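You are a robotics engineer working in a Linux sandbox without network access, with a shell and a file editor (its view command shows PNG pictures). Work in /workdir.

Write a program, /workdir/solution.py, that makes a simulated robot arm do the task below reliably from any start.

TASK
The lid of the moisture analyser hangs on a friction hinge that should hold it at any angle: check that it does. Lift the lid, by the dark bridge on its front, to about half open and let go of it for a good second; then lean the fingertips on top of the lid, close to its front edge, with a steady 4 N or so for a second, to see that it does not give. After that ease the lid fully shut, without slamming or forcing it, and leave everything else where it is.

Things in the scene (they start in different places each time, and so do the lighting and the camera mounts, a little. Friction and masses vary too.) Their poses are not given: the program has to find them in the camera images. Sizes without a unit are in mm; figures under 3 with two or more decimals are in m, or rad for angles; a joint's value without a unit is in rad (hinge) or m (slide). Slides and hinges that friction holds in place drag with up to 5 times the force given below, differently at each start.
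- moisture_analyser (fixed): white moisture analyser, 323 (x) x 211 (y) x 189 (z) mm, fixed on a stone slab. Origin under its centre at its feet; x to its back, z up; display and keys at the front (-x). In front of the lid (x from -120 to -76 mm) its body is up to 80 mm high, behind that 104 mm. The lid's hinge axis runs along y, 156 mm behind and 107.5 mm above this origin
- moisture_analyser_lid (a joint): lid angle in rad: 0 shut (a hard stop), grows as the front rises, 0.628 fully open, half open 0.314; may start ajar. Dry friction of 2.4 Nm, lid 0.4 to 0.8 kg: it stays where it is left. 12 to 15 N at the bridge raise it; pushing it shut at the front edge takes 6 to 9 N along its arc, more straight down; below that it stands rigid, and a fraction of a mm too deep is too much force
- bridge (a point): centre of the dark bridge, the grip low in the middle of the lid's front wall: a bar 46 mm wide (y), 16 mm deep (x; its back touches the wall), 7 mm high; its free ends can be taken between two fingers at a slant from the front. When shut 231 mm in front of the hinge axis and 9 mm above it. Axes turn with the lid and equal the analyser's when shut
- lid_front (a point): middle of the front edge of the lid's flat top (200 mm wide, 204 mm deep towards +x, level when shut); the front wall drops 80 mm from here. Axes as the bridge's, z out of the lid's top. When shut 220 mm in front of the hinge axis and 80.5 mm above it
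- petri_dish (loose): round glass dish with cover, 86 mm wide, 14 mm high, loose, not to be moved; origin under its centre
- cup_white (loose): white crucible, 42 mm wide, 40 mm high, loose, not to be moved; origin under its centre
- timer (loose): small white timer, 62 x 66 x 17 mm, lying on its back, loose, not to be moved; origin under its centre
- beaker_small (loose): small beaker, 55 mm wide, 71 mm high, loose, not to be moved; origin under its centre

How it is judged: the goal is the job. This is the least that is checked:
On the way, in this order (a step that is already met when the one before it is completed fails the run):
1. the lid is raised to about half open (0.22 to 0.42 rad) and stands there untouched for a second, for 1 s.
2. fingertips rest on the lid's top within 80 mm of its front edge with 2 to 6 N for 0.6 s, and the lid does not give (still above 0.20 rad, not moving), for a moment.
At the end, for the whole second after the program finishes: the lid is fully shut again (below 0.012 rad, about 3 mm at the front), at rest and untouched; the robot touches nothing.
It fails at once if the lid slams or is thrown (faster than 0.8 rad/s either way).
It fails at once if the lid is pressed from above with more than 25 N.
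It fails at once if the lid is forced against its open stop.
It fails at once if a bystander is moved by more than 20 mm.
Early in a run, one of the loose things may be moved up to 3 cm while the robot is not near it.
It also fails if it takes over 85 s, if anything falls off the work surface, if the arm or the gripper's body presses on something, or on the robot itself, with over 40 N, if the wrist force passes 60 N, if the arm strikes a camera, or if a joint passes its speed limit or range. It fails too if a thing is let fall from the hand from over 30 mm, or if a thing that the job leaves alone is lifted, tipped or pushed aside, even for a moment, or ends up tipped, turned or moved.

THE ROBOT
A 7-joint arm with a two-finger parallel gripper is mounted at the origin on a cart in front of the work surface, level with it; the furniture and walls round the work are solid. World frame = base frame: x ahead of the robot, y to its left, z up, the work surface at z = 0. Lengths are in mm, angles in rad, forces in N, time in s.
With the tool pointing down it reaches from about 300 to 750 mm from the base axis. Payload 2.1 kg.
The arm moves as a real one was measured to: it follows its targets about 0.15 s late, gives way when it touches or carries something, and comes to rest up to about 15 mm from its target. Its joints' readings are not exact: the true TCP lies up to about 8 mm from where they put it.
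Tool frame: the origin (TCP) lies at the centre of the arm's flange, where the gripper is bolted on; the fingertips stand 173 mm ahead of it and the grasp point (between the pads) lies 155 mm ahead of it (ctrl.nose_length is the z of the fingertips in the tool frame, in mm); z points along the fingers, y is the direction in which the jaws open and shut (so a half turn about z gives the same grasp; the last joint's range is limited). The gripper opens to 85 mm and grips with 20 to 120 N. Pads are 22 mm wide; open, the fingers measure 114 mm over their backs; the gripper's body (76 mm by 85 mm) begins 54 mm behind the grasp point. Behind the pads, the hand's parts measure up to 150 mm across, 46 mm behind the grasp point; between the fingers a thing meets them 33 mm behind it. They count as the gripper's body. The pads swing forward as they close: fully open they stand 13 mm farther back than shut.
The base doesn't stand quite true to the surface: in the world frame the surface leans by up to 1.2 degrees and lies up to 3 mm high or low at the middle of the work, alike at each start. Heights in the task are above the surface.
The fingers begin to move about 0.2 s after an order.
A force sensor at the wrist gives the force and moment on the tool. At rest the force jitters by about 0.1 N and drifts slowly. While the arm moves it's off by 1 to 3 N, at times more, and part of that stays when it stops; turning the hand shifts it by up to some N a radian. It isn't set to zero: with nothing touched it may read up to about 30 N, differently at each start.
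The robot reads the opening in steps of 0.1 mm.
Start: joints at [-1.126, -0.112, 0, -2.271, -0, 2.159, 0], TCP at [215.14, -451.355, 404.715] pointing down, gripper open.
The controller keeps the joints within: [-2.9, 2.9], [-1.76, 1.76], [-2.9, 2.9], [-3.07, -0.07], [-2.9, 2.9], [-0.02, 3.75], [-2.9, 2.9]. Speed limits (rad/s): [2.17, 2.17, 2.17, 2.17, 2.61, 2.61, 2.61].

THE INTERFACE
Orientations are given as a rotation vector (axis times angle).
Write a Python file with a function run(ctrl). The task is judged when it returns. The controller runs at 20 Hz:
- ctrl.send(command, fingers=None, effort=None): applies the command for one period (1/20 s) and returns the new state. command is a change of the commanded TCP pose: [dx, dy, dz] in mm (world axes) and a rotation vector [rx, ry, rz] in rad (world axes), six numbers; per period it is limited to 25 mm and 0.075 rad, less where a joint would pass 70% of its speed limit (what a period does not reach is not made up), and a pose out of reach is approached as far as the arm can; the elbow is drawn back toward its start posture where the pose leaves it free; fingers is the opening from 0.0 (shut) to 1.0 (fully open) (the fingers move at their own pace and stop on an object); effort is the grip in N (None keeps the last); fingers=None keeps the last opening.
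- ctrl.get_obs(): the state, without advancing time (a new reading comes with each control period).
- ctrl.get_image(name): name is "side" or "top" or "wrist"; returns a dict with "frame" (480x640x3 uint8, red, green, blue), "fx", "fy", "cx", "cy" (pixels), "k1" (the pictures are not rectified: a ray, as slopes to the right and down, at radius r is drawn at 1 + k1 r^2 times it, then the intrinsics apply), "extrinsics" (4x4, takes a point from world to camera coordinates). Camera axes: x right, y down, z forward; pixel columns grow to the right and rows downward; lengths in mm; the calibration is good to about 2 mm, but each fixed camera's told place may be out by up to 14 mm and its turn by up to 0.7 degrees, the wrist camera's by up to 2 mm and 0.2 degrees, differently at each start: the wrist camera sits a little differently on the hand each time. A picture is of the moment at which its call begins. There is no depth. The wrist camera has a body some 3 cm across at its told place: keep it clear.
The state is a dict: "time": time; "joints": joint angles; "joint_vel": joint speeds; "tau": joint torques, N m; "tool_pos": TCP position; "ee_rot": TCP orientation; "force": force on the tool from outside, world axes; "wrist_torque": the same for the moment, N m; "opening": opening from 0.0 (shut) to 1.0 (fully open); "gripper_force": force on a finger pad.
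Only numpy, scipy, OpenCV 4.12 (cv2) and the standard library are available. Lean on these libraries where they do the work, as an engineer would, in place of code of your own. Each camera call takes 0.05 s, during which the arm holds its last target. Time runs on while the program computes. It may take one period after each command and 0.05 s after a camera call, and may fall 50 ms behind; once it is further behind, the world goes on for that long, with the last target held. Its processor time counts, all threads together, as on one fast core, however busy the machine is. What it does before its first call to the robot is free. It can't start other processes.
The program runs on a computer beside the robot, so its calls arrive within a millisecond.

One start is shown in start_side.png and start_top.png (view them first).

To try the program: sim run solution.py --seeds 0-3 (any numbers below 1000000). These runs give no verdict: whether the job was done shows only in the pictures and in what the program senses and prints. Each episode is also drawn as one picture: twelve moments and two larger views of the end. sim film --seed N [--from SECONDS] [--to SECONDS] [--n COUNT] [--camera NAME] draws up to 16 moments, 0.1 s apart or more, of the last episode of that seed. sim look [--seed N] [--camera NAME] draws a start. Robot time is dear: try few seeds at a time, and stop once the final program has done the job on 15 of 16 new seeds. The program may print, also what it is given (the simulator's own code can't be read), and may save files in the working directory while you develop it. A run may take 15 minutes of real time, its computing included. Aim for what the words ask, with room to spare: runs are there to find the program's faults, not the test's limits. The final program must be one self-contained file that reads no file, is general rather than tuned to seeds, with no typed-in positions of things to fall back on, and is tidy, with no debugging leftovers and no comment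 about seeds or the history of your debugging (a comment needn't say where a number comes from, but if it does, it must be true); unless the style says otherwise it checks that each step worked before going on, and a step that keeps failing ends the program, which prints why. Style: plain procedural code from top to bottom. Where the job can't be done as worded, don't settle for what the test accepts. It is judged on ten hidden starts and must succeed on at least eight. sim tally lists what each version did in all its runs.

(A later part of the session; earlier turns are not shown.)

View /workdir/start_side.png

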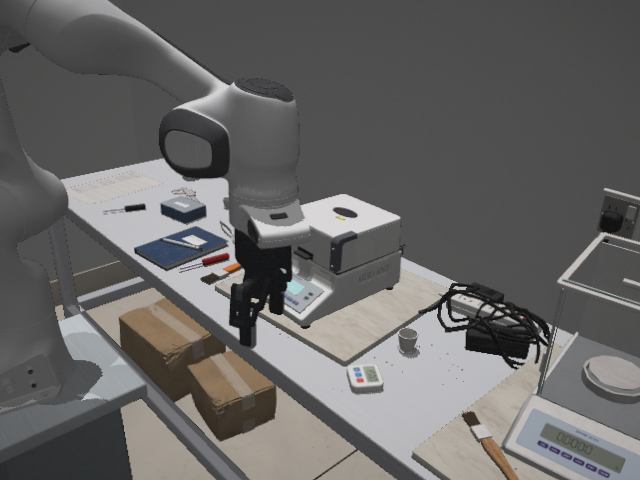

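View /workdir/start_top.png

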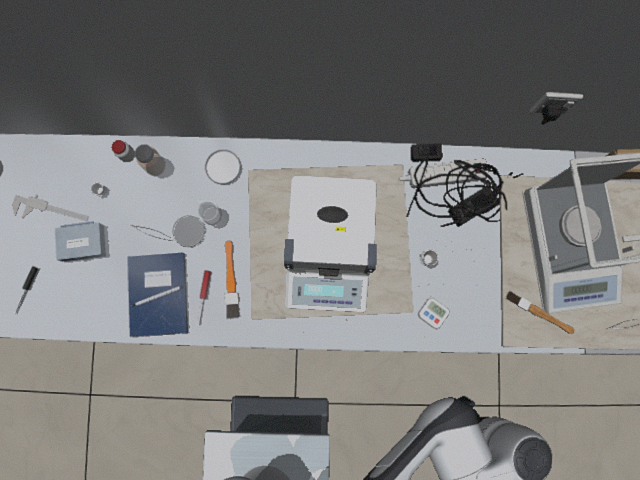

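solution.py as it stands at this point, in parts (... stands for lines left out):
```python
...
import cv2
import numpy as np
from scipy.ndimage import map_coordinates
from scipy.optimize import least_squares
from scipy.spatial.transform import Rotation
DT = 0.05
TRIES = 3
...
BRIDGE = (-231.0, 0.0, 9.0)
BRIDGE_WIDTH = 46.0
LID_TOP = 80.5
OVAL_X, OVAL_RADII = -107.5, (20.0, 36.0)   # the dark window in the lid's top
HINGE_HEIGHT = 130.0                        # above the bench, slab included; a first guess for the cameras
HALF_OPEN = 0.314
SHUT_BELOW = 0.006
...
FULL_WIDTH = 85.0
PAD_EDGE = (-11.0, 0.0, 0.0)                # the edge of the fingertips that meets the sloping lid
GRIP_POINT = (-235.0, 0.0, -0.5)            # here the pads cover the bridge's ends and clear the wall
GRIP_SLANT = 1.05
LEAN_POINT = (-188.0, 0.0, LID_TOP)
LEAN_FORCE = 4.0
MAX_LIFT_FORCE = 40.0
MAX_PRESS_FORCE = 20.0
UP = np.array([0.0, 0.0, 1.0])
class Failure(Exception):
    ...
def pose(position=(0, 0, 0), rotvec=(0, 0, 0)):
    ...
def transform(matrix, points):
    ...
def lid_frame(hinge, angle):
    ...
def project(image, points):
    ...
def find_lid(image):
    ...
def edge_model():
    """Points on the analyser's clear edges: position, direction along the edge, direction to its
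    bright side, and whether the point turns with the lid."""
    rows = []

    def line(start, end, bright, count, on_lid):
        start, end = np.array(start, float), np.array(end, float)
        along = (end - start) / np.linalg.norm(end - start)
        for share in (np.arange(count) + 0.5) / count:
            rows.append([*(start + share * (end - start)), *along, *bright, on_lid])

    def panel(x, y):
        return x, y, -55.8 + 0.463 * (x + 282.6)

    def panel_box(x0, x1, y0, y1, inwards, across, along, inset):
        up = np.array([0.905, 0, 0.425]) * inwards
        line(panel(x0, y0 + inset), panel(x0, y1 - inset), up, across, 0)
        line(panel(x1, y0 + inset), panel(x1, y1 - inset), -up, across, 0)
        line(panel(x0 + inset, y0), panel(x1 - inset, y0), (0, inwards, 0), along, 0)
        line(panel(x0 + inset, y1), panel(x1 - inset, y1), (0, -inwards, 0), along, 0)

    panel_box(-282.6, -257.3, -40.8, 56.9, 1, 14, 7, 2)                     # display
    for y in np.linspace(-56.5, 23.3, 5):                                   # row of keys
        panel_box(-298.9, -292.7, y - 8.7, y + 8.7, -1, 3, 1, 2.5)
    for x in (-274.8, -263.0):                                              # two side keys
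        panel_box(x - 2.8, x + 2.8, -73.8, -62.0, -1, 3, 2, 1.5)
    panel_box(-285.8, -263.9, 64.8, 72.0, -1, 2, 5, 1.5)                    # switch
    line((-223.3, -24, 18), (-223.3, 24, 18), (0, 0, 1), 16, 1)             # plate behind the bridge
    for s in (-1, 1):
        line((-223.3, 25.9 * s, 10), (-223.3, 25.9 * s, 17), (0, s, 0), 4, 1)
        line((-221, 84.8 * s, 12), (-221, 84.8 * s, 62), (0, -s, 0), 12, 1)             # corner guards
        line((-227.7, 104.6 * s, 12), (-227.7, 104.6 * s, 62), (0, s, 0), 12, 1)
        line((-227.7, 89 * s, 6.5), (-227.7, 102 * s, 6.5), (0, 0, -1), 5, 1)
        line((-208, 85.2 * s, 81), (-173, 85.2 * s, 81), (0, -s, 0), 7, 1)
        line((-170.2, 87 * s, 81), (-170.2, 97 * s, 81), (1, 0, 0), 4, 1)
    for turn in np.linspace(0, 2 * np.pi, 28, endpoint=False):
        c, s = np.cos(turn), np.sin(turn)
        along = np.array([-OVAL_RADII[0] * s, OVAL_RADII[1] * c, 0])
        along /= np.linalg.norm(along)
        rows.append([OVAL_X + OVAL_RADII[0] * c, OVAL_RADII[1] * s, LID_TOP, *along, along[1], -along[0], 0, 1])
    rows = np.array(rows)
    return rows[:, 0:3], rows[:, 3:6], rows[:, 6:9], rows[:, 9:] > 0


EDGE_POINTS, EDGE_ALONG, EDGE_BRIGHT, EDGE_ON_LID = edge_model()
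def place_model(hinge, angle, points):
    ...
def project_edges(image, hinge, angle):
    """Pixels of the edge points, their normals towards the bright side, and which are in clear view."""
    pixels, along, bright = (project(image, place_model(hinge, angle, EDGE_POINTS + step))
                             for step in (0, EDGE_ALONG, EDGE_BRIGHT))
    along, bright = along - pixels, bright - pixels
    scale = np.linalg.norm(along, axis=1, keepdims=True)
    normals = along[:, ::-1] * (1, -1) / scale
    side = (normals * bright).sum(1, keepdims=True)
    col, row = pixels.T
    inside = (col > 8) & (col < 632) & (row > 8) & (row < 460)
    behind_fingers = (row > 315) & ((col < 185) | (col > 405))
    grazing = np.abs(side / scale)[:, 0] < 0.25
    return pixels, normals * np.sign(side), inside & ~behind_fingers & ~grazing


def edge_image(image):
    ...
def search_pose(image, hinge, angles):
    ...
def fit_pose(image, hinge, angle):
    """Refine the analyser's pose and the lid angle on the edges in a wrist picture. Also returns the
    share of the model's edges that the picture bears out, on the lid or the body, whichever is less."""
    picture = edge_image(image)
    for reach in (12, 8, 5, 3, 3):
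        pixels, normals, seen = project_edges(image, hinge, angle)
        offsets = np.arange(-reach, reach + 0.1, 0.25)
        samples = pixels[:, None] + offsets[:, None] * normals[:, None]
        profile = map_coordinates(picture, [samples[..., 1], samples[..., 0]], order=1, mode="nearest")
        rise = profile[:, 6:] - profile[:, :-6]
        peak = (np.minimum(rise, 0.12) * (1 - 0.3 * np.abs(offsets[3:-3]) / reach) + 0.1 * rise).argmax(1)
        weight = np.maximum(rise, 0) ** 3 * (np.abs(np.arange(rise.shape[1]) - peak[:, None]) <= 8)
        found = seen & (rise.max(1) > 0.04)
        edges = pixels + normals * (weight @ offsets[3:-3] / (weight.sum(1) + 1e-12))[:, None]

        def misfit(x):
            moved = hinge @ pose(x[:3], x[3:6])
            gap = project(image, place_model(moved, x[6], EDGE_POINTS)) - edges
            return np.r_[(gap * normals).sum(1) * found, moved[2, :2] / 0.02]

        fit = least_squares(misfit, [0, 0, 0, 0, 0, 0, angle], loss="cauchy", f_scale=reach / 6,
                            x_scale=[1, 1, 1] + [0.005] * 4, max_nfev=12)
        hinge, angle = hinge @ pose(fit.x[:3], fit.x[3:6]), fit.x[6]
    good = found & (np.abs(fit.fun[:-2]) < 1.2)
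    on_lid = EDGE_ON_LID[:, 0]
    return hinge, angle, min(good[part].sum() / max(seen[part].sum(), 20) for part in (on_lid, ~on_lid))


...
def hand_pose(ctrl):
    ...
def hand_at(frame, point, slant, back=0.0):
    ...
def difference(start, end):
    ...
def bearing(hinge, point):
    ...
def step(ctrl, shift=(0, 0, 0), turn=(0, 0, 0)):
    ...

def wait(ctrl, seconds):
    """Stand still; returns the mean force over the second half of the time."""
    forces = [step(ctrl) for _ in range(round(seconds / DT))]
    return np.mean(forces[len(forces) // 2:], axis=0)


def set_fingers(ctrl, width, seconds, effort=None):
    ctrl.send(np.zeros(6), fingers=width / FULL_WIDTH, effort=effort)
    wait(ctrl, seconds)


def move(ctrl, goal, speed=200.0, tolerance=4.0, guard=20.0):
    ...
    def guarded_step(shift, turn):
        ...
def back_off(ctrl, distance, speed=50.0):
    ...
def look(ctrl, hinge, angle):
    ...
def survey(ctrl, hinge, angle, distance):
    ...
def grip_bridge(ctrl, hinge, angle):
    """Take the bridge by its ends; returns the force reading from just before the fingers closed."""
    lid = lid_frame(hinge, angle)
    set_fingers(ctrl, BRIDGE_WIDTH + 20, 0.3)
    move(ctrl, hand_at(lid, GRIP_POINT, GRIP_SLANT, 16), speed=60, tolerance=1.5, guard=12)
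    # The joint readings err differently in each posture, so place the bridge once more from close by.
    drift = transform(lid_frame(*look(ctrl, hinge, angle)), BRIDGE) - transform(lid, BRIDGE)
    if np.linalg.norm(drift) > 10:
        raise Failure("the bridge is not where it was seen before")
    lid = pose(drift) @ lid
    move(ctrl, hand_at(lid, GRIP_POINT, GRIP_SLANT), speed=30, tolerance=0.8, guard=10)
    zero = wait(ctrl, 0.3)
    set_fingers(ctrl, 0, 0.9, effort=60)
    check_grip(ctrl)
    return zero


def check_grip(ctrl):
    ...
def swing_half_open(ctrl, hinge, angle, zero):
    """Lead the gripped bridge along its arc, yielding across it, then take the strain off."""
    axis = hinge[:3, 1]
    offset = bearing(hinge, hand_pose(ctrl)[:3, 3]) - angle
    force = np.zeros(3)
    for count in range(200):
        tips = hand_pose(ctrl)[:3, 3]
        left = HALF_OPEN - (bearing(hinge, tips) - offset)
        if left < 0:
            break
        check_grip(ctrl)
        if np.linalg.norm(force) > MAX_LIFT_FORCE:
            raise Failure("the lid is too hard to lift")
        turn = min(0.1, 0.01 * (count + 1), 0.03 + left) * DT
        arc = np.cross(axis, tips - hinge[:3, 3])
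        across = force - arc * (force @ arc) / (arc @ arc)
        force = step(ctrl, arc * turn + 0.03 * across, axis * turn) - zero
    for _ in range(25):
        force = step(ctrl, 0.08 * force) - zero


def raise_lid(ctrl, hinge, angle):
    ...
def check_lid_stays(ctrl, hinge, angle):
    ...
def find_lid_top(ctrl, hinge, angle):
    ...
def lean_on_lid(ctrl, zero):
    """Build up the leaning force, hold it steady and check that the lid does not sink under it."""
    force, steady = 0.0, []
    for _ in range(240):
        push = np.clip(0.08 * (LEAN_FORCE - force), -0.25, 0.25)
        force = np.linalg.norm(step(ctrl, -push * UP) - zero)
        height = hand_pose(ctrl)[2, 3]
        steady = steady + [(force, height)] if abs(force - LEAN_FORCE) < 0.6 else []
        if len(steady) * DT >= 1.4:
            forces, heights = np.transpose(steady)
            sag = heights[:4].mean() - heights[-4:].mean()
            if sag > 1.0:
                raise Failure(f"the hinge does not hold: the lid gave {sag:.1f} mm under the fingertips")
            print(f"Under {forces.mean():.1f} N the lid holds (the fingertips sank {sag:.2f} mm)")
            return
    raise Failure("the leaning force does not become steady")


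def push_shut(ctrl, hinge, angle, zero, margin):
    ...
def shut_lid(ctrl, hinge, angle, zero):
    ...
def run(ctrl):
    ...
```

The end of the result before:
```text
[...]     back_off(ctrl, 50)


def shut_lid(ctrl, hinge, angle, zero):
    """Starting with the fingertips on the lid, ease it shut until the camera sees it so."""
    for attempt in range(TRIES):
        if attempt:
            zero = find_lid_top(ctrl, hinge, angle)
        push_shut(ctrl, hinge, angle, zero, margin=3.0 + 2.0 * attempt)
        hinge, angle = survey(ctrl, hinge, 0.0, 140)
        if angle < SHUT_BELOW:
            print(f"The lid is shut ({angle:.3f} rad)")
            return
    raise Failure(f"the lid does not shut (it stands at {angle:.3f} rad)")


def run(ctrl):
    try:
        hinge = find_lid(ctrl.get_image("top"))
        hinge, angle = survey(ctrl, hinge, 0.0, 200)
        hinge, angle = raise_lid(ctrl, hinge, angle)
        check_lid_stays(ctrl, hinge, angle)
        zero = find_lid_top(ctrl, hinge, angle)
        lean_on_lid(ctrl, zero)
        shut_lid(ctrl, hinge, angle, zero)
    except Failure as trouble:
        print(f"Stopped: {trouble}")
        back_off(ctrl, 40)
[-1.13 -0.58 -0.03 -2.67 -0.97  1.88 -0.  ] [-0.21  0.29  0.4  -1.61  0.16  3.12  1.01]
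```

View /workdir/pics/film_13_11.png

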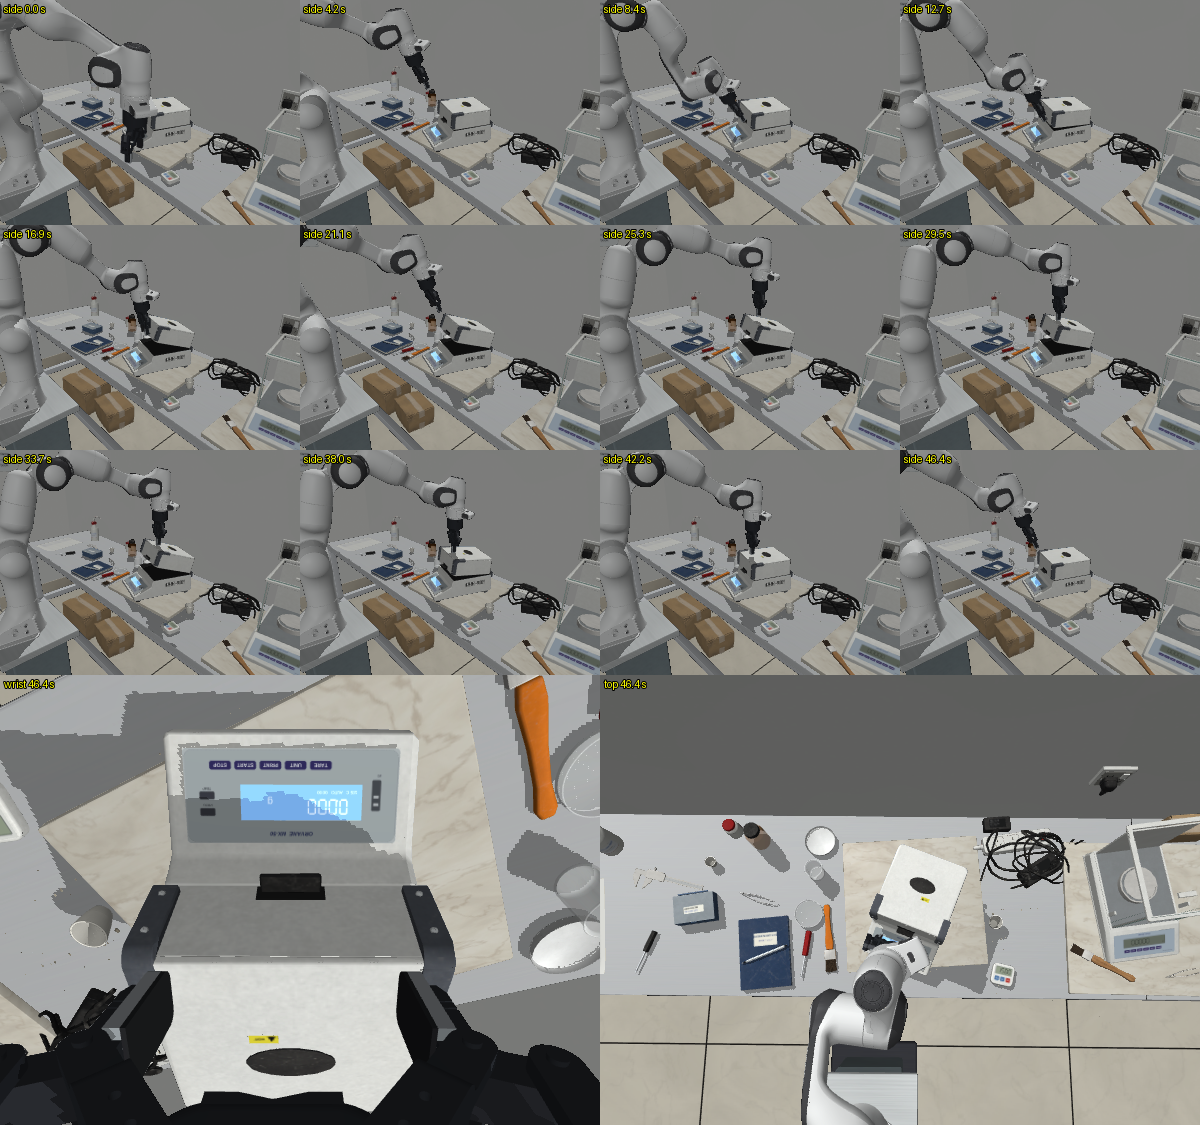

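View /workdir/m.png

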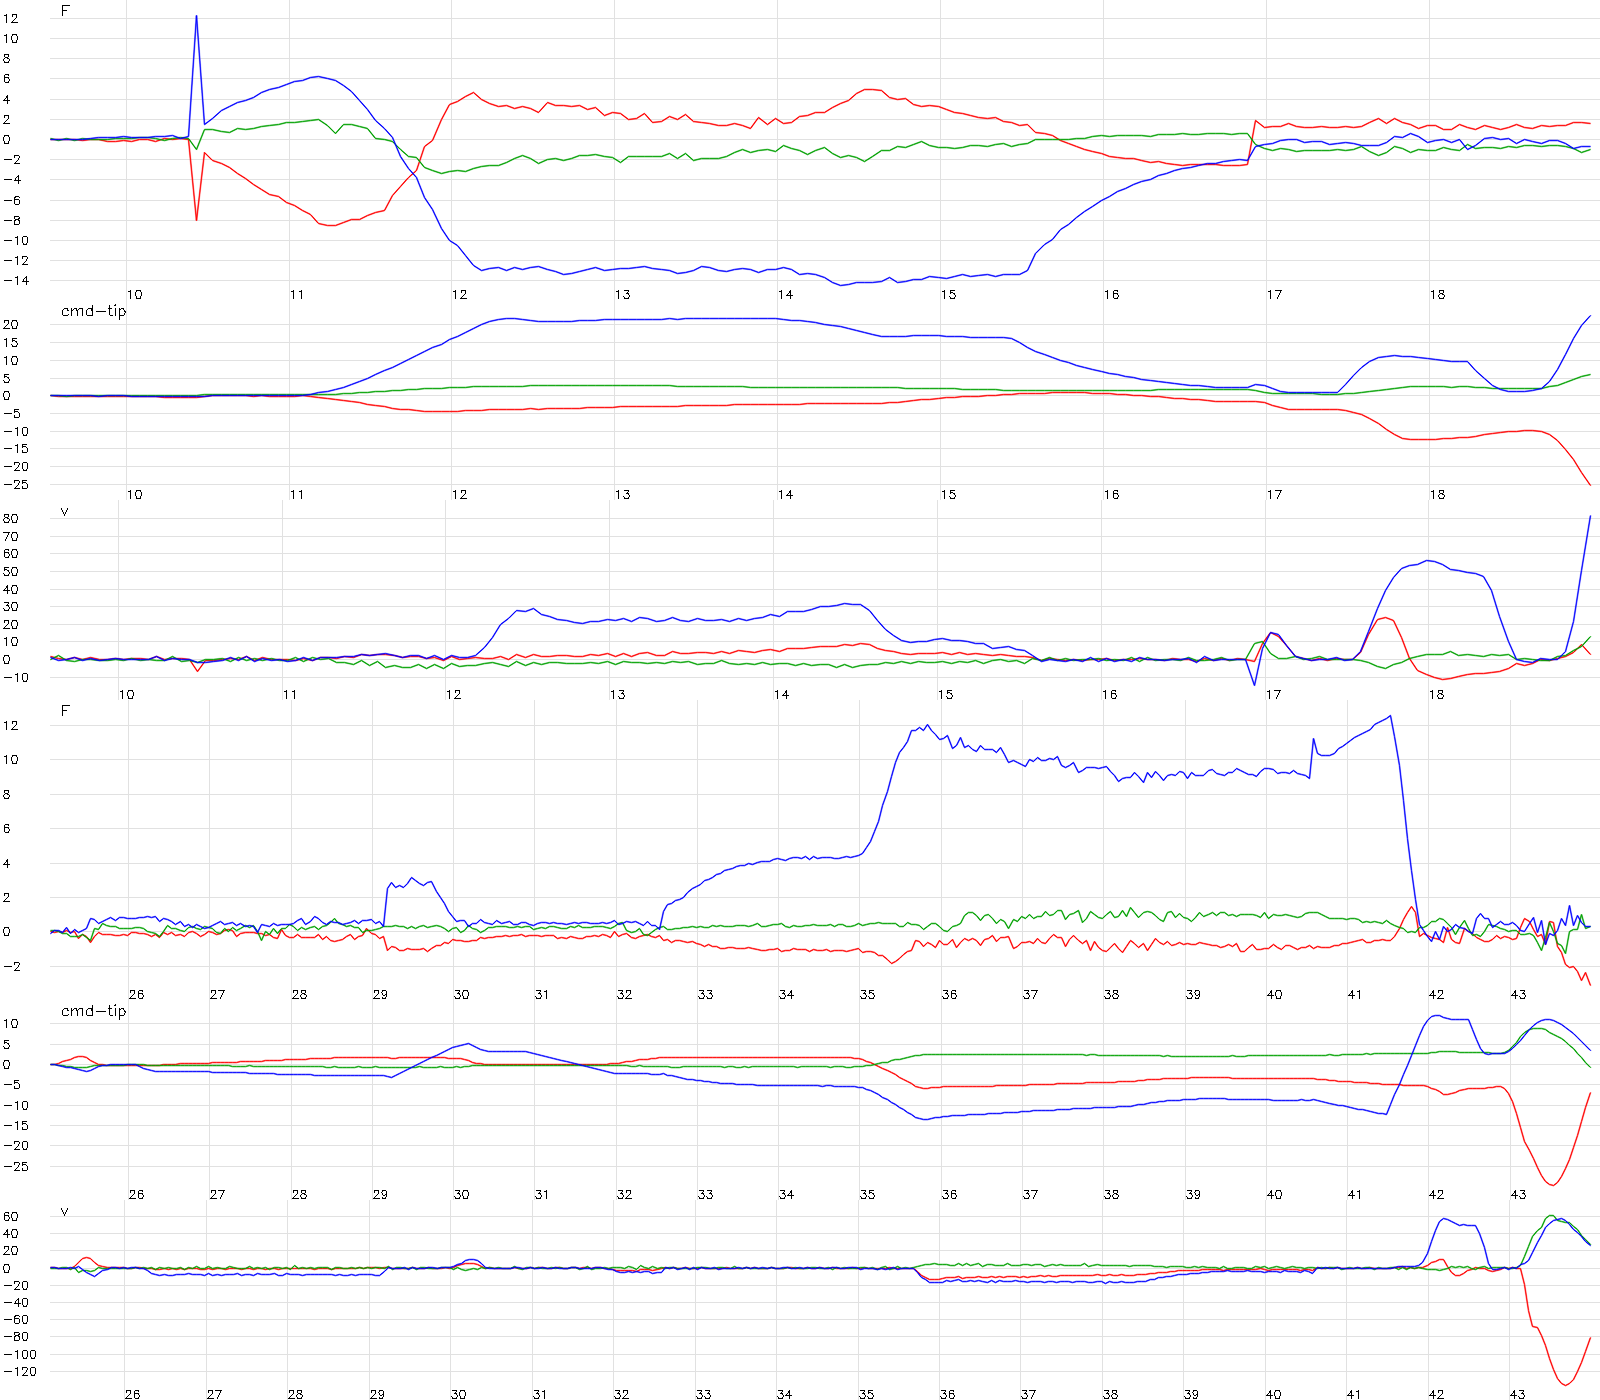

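```bash
cd /workdir; python3 - <<'E'
v=open('solution.py').read()
v=v.replace('''    set_fingers(ctrl, 0, 0.9, effort=60)
    check_grip''','''    for width in np.linspace(BRIDGE_WIDTH + 20, BRIDGE_WIDTH - 6, 13):
        set_fingers(ctrl, width, DT, effort=20)
    set_fingers(ctrl, 0, DT, effort=60)
    relax(ctrl, zero, 0.9)
    check_grip''')
v=v.replace('''    for _ in range(25):
        force = step(ctrl, 0.08 * force) - zero
''','''    relax(ctrl, zero, 1.25)
''')
v=v.replace('''def set_fingers(''','''def relax(ctrl, zero, seconds):
    """Give way to the force on the hand."""
    for _ in range(round(seconds / DT)):
        step(ctrl, 0.08 * (ctrl.get_obs()["force"] - zero))


def set_fingers(''')
old=v[v.index("    force, steady = 0.0, []"):v.index('    raise Failure("the leaning force')]
v=v.replace(old,'''    force, steady, loaded_heights = 0.0, [], []
    for _ in range(240):
        push = np.clip(0.08 * (LEAN_FORCE - force), -0.25, 0.25)
        force = np.linalg.norm(step(ctrl, -push * UP) - zero)
        steady = steady + [force] if abs(force - LEAN_FORCE) < 0.6 else []
        loaded_heights = loaded_heights + [hand_pose(ctrl)[2, 3]] if force > LEAN_FORCE / 2 else []
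        sag = loaded_heights[0] - loaded_heights[-1] if loaded_heights else 0.0
        if sag > 2.0:
            raise Failure(f"the hinge does not hold: the lid gave {sag:.1f} mm under {force:.1f} N")
        if len(steady) * DT >= 1.4:
            print(f"Under {np.mean(steady):.1f} N the lid holds (the fingertips sank {sag:.2f} mm)")
            return
''')
v=v.replace('''        offsets = np.arange(-reach''','''        # Along each normal take the rise in brightness that is both clear and near, at its centroid.
        offsets = np.arange(-reach''')
v=v.replace('''        def misfit(x):
''','''        def misfit(x):
            """Distances from the edges in pixels, and a weak pull towards standing level."""
''')
v=v.replace('''    bright side, and whether the point turns with the lid."""''','''    bright side, and whether the point turns with the lid. Triangulated from wrist pictures."""''')
v=v.replace("EDGE_POINTS + step))\n                             for step in","EDGE_POINTS + nudge))\n                             for nudge in")
v=v.replace("12, 1)             # corner guards","12, 1)  # corner guards")
open('solution.py','w').write(v)
E
cat solution.py harness.py > dev.py; sim run dev.py --seeds 11 | tee o.txt;  python3 plot.py $(grep ' log ' o.txt | awk '{print $2}') 9.5 20 27 45
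```

View /workdir/m.png

```text
seed 11: ran (47.77 s, 0.62 s of it while the program computed)
  peaks (forces smoothed over 0.04 s; joint_speed as a share of its limit): {'wrist_N': 15.49, 'joint_speed': 0.51}
  printed:
       [3.8-4.2] look [ 565.62 -124.76  135.25] [-0.01 -0.02 -0.38] lid 0.0124 sup [0.24, 1.0] moved [26.11 -2.36  5.25]
       [5.8-5.9] look [ 562.47 -119.12  133.24] [ 0.   -0.01 -0.37] lid 0.0127 sup [0.96] moved [-3.15  5.64 -2.01]
       [8.4-8.5] look [ 560.37 -116.9   131.94] [ 0.01 -0.01 -0.37] lid 0.0125 sup [1.0] moved [-2.09  2.22 -1.31]
       [5.9-12.5] grip_bridge w 43.7 F [-1.3  -0.25  0.47] tip [-236.81    1.12   -1.64]
       [12.5-18.1] swing_half_open w 43.5 F [-2.45  0.12 -2.6 ] peak 16.5
       [21.8-21.9] look [ 566.4  -122.98  133.68] [-0.   -0.01 -0.38] lid 0.3102 sup [1.0] moved [ 3.94 -3.86  0.44]
       [23.1-23.2] look [ 566.33 -122.91  133.67] [-0.   -0.01 -0.38] lid 0.3102 sup [1.0] moved [-0.07  0.06 -0.01]
    Left alone, the lid stays at 0.310 rad
       [23.2-32.2] find_lid_top edge [-198.2     0.18   76.08]
    Under 3.8 N the lid holds (the fingertips sank 0.09 mm)
       [32.2-36.2] lean_on_lid F [-1.01  0.08  3.92]
       [36.2-44.2] push_shut zero after [-0.42  0.05 -0.34] peak 12.3
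       [46.4-46.4] look [ 564.99 -122.24  133.85] [-0.01 -0.02 -0.38] lid 0.0001 sup [1.0] moved [-1.41  0.74  0.17]
    The lid is shut (0.000 rad)
    log 13974
seed 11 drawn, picture: /workdir/pics/film_14_11.png
1 run
[-1.13 -0.58 -0.07 -2.67 -0.97  1.88 -0.  ] [-0.2   0.29  0.4  -1.6   0.16  3.12  1.02]
```

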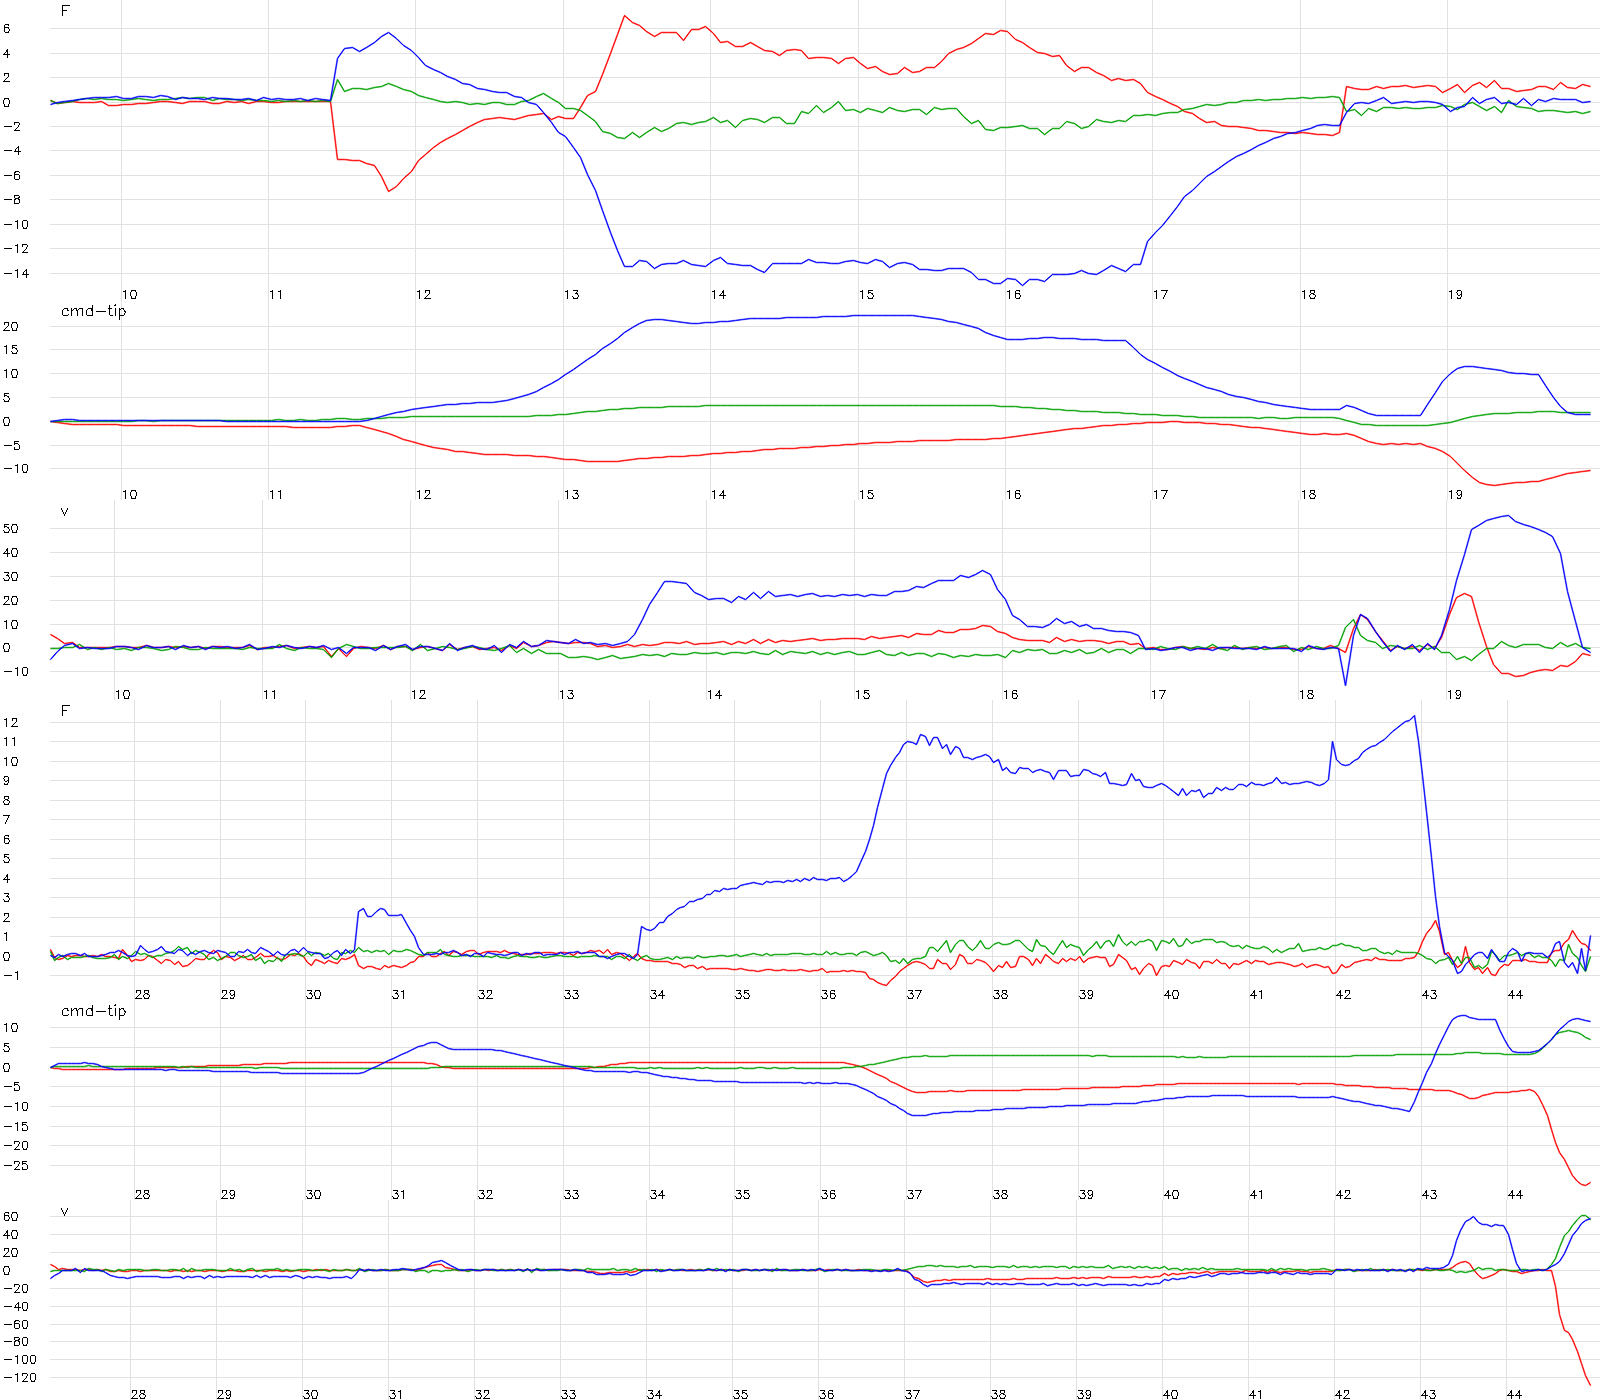

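```bash
cd /workdir; sim run solution.py --seeds 100-107
```

```text
seed 100: ran (48.24 s, 0.39 s of it while the program computed)
  peaks (forces smoothed over 0.04 s; joint_speed as a share of its limit): {'wrist_N': 15.35, 'joint_speed': 0.54}
  printed:
    Left alone, the lid stays at 0.314 rad
    Under 3.8 N the lid holds (the fingertips sank 0.05 mm)
    The lid is shut (0.000 rad)
seed 101: ran (48.5 s, 0.4 s of it while the program computed)
  peaks (forces smoothed over 0.04 s; joint_speed as a share of its limit): {'wrist_N': 16.54, 'joint_speed': 0.56}
  printed:
    Left alone, the lid stays at 0.317 rad
    Under 3.8 N the lid holds (the fingertips sank 0.13 mm)
    The lid is shut (-0.000 rad)
seed 102: ran (47.4 s, 0.1 s of it while the program computed)
  peaks (forces smoothed over 0.04 s; joint_speed as a share of its limit): {'wrist_N': 15.19, 'joint_speed': 0.5}
  printed:
    Left alone, the lid stays at 0.307 rad
    Under 3.8 N the lid holds (the fingertips sank 0.09 mm)
    The lid is shut (0.000 rad)
seed 103: ran (48.05 s, 0.3 s of it while the program computed)
  peaks (forces smoothed over 0.04 s; joint_speed as a share of its limit): {'wrist_N': 14.92, 'joint_speed': 0.55}
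  printed:
    Left alone, the lid stays at 0.318 rad
    Under 3.8 N the lid holds (the fingertips sank 0.12 mm)
    The lid is shut (-0.000 rad)
seed 104: ran (47.67 s, 0.27 s of it while the program computed)
  peaks (forces smoothed over 0.04 s; joint_speed as a share of its limit): {'wrist_N': 15.81, 'joint_speed': 0.54}
  printed:
    Left alone, the lid stays at 0.311 rad
    Under 3.8 N the lid holds (the fingertips sank 0.10 mm)
    The lid is shut (0.000 rad)
seed 105: ran (48.36 s, 0.41 s of it while the program computed)
  peaks (forces smoothed over 0.04 s; joint_speed as a share of its limit): {'wrist_N': 14.87, 'joint_speed': 0.52}
  printed:
    Left alone, the lid stays at 0.312 rad
    Under 3.8 N the lid holds (the fingertips sank 0.06 mm)
    The lid is shut (0.000 rad)
seed 106: ran (47.45 s, 0.35 s of it while the program computed)
  peaks (forces smoothed over 0.04 s; joint_speed as a share of its limit): {'wrist_N': 14.76, 'joint_speed': 0.57}
  printed:
    Left alone, the lid stays at 0.316 rad
    Under 3.8 N the lid holds (the fingertips sank 0.12 mm)
    The lid is shut (0.000 rad)
seed 107: ran (48.88 s, 0.38 s of it while the program computed)
  peaks (forces smoothed over 0.04 s; joint_speed as a share of its limit): {'wrist_N': 14.9, 'joint_speed': 0.51}
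  printed:
    Left alone, the lid stays at 0.312 rad
    Under 3.8 N the lid holds (the fingertips sank 0.11 mm)
    The lid is shut (0.000 rad)
seed 100 drawn, picture: /workdir/pics/film_22_100.png
seed 101 drawn, picture: /workdir/pics/film_22_101.png
seed 102 drawn, picture: /workdir/pics/film_22_102.png
seed 103 drawn, picture: /workdir/pics/film_22_103.png
seed 104 drawn, picture: /workdir/pics/film_22_104.png
seed 105 drawn, picture: /workdir/pics/film_22_105.png
seed 106 drawn, picture: /workdir/pics/film_22_106.png
seed 107 drawn, picture: /workdir/pics/film_22_107.png
8 run
```

```bash
cd /workdir; sim run solution.py --seeds 108-115 | grep -v drawn; sim tally; python3 -c "
import cv2,numpy as np,glob
A=[cv2.imread(glob.glob(f'pics/film_*_{s}.png')[0]) for s in range(100,116)]
B=[np.hstack([cv2.resize(a[225:450,300:600],(240,180)),cv2.resize(a[450:675,0:300],(240,180)),cv2.resize(a[675:,:],(480,180))]) for a in A]
cv2.imwrite('m.png',np.hstack([np.vstack(B[:8]),np.vstack(B[8:])]))"
```

View /workdir/m.png

```text
seed 108: ran (48.31 s, 0.46 s of it while the program computed)
  peaks (forces smoothed over 0.04 s; joint_speed as a share of its limit): {'wrist_N': 15.96, 'joint_speed': 0.54}
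  printed:
    Left alone, the lid stays at 0.314 rad
    Under 3.8 N the lid holds (the fingertips sank 0.12 mm)
    The lid is shut (0.001 rad)
seed 109: ran (48.11 s, 0.46 s of it while the program computed)
  peaks (forces smoothed over 0.04 s; joint_speed as a share of its limit): {'wrist_N': 15.44, 'joint_speed': 0.53}
  printed:
    Left alone, the lid stays at 0.314 rad
    Under 3.8 N the lid holds (the fingertips sank 0.09 mm)
    The lid is shut (-0.000 rad)
seed 110: ran (47.37 s, 0.22 s of it while the program computed)
  peaks (forces smoothed over 0.04 s; joint_speed as a share of its limit): {'wrist_N': 15.46, 'joint_speed': 0.55}
  printed:
    Left alone, the lid stays at 0.317 rad
    Under 3.8 N the lid holds (the fingertips sank 0.09 mm)
    The lid is shut (0.000 rad)
seed 111: ran (47.7 s, 0.45 s of it while the program computed)
  peaks (forces smoothed over 0.04 s; joint_speed as a share of its limit): {'wrist_N': 15.03, 'joint_speed': 0.54}
  printed:
    Left alone, the lid stays at 0.317 rad
    Under 3.8 N the lid holds (the fingertips sank 0.11 mm)
    The lid is shut (0.001 rad)
seed 112: ran (48.27 s, 0.47 s of it while the program computed)
  peaks (forces smoothed over 0.04 s; joint_speed as a share of its limit): {'wrist_N': 15.47, 'joint_speed': 0.54}
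  printed:
    Left alone, the lid stays at 0.317 rad
    Under 3.8 N the lid holds (the fingertips sank 0.12 mm)
    The lid is shut (-0.000 rad)
seed 113: ran (48.08 s, 0.47 s of it while the program computed)
  peaks (forces smoothed over 0.04 s; joint_speed as a share of its limit): {'wrist_N': 16.08, 'joint_speed': 0.51}
  printed:
    Left alone, the lid stays at 0.311 rad
    Under 3.8 N the lid holds (the fingertips sank 0.09 mm)
    The lid is shut (-0.000 rad)
seed 114: ran (47.68 s, 0.43 s of it while the program computed)
  peaks (forces smoothed over 0.04 s; joint_speed as a share of its limit): {'wrist_N': 15.15, 'joint_speed': 0.54}
  printed:
    Left alone, the lid stays at 0.316 rad
    Under 3.8 N the lid holds (the fingertips sank 0.15 mm)
    The lid is shut (0.000 rad)
seed 115: ran (47.84 s, 0.39 s of it while the program computed)
  peaks (forces smoothed over 0.04 s; joint_speed as a share of its limit): {'wrist_N': 14.37, 'joint_speed': 0.53}
  printed:
    Left alone, the lid stays at 0.315 rad
    Under 3.8 N the lid holds (the fingertips sank 0.12 mm)
    The lid is shut (-0.000 rad)
8 run
version 1, probe.py: 1 runs, on seeds 1; peak wrist force 0 N, highest fall 0 mm, largest shift of a thing to be left alone 0 mm
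version 2, probe.py: 1 runs, on seeds 1; peak wrist force 1 N, highest fall 0 mm, largest shift of a thing to be left alone 0 mm
version 3, dev.py: 1 runs, on seeds 1; peak wrist force 16 N, highest fall 0 mm, largest shift of a thing to be left alone 0 mm
version 4, dev.py: 4 runs, on seeds 6-9; peak wrist force 15 N, highest fall 0 mm, largest shift of a thing to be left alone 0 mm
version 5, dev.py: 1 runs, on seeds 8; peak wrist force 14 N, highest fall 0 mm, largest shift of a thing to be left alone 0 mm
version 6, dev.py: 5 runs, on seeds 10-14; peak wrist force 15 N, highest fall 0 mm, largest shift of a thing to be left alone 0 mm
version 7, dev.py: 1 runs, on seeds 11; peak wrist force 16 N, highest fall 0 mm, largest shift of a thing to be left alone 0 mm
version 8, solution.py as it stands: 16 runs, on seeds 100-115; peak wrist force 16 N, highest fall 0 mm, largest shift of a thing to be left alone 0 mm
```

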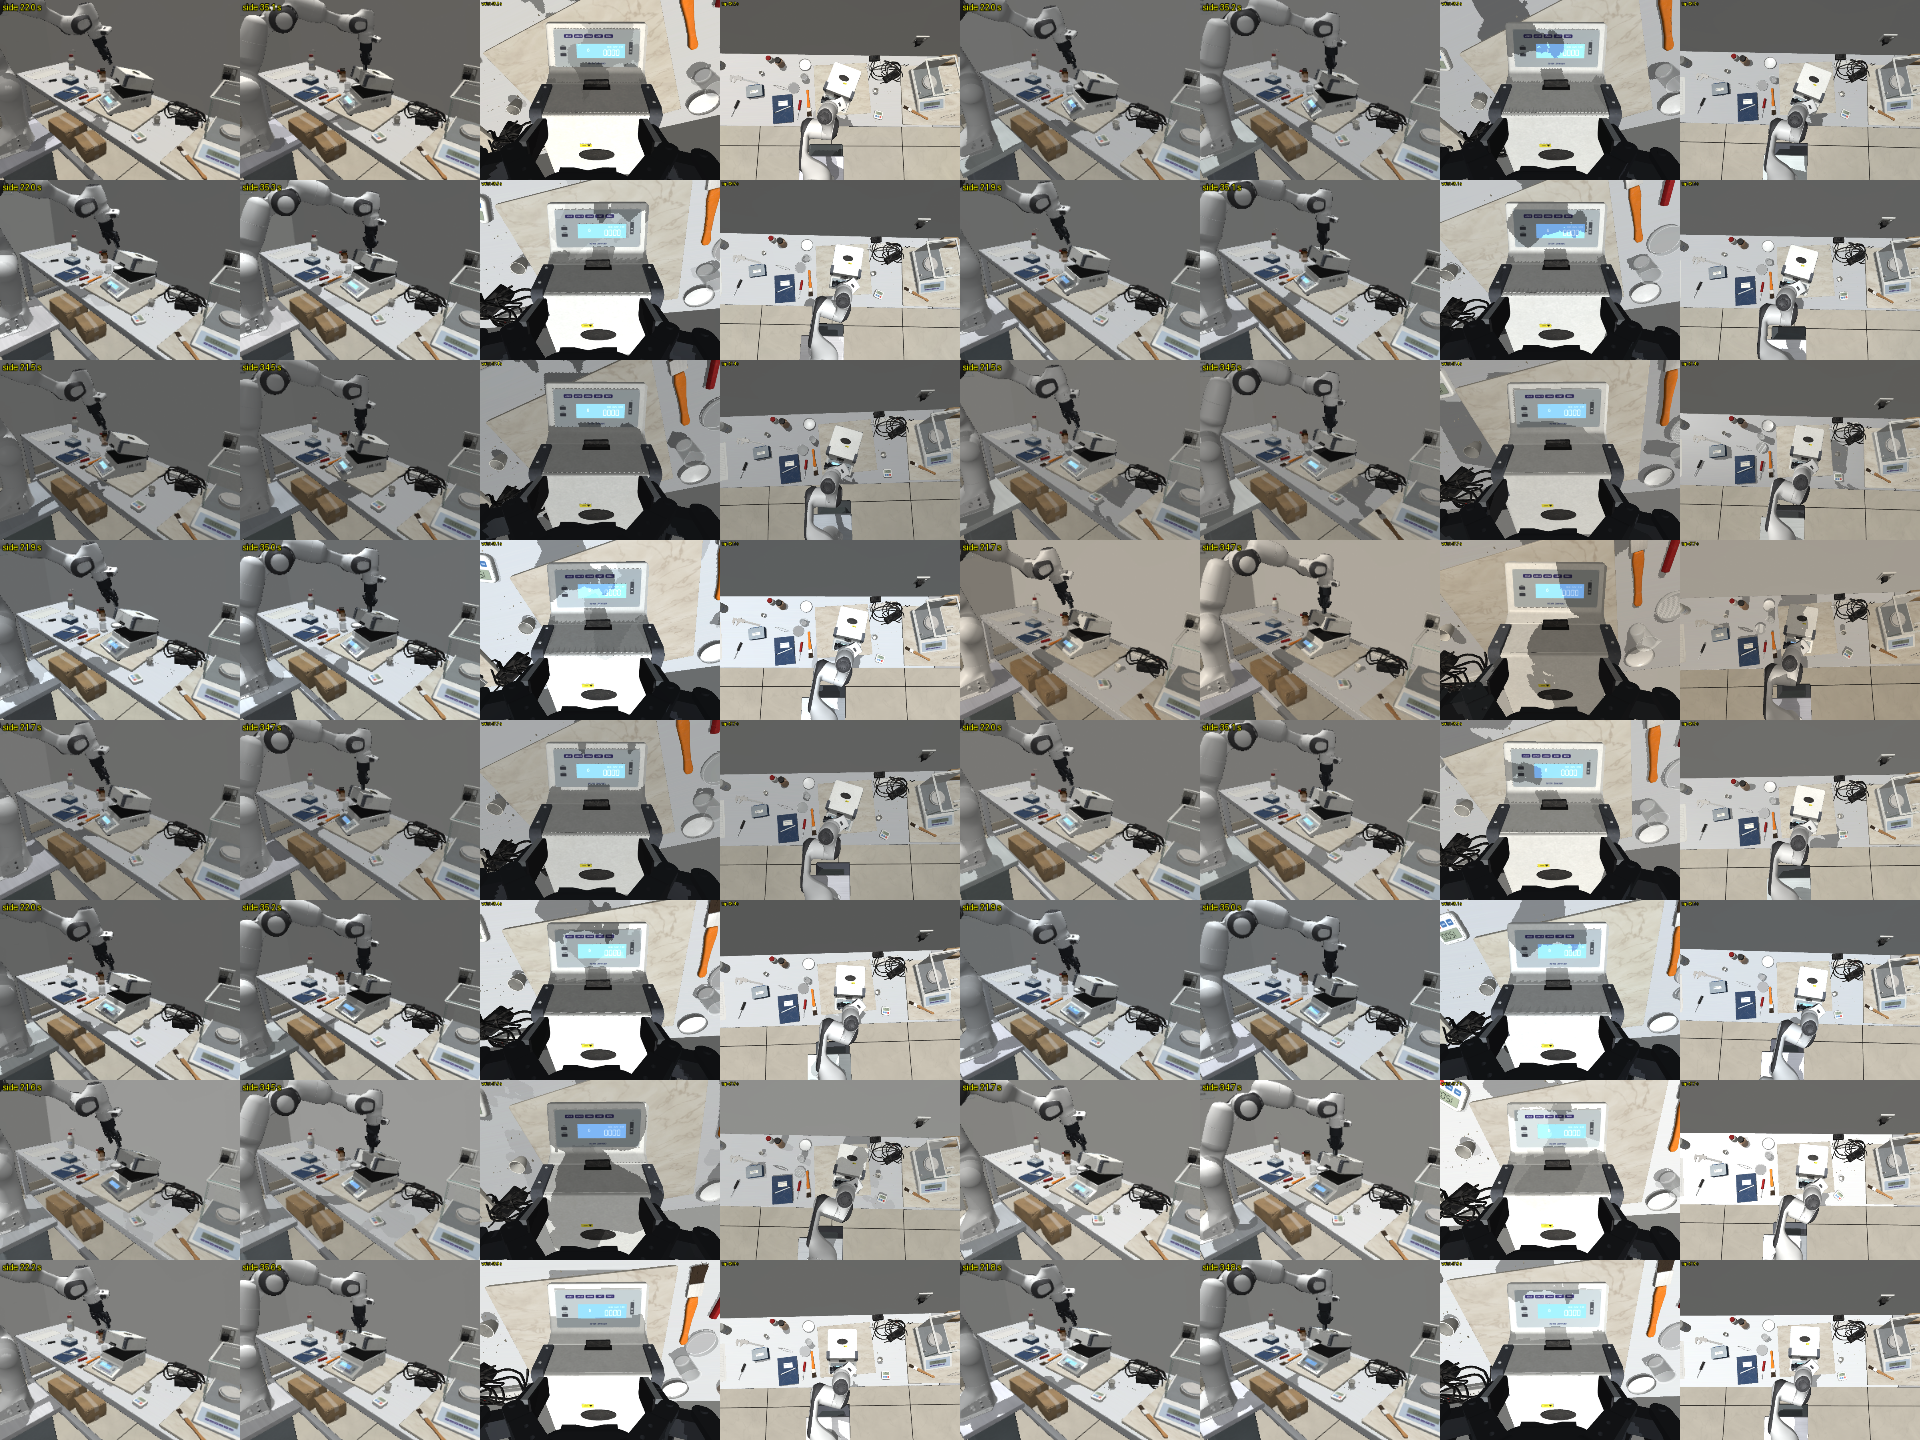

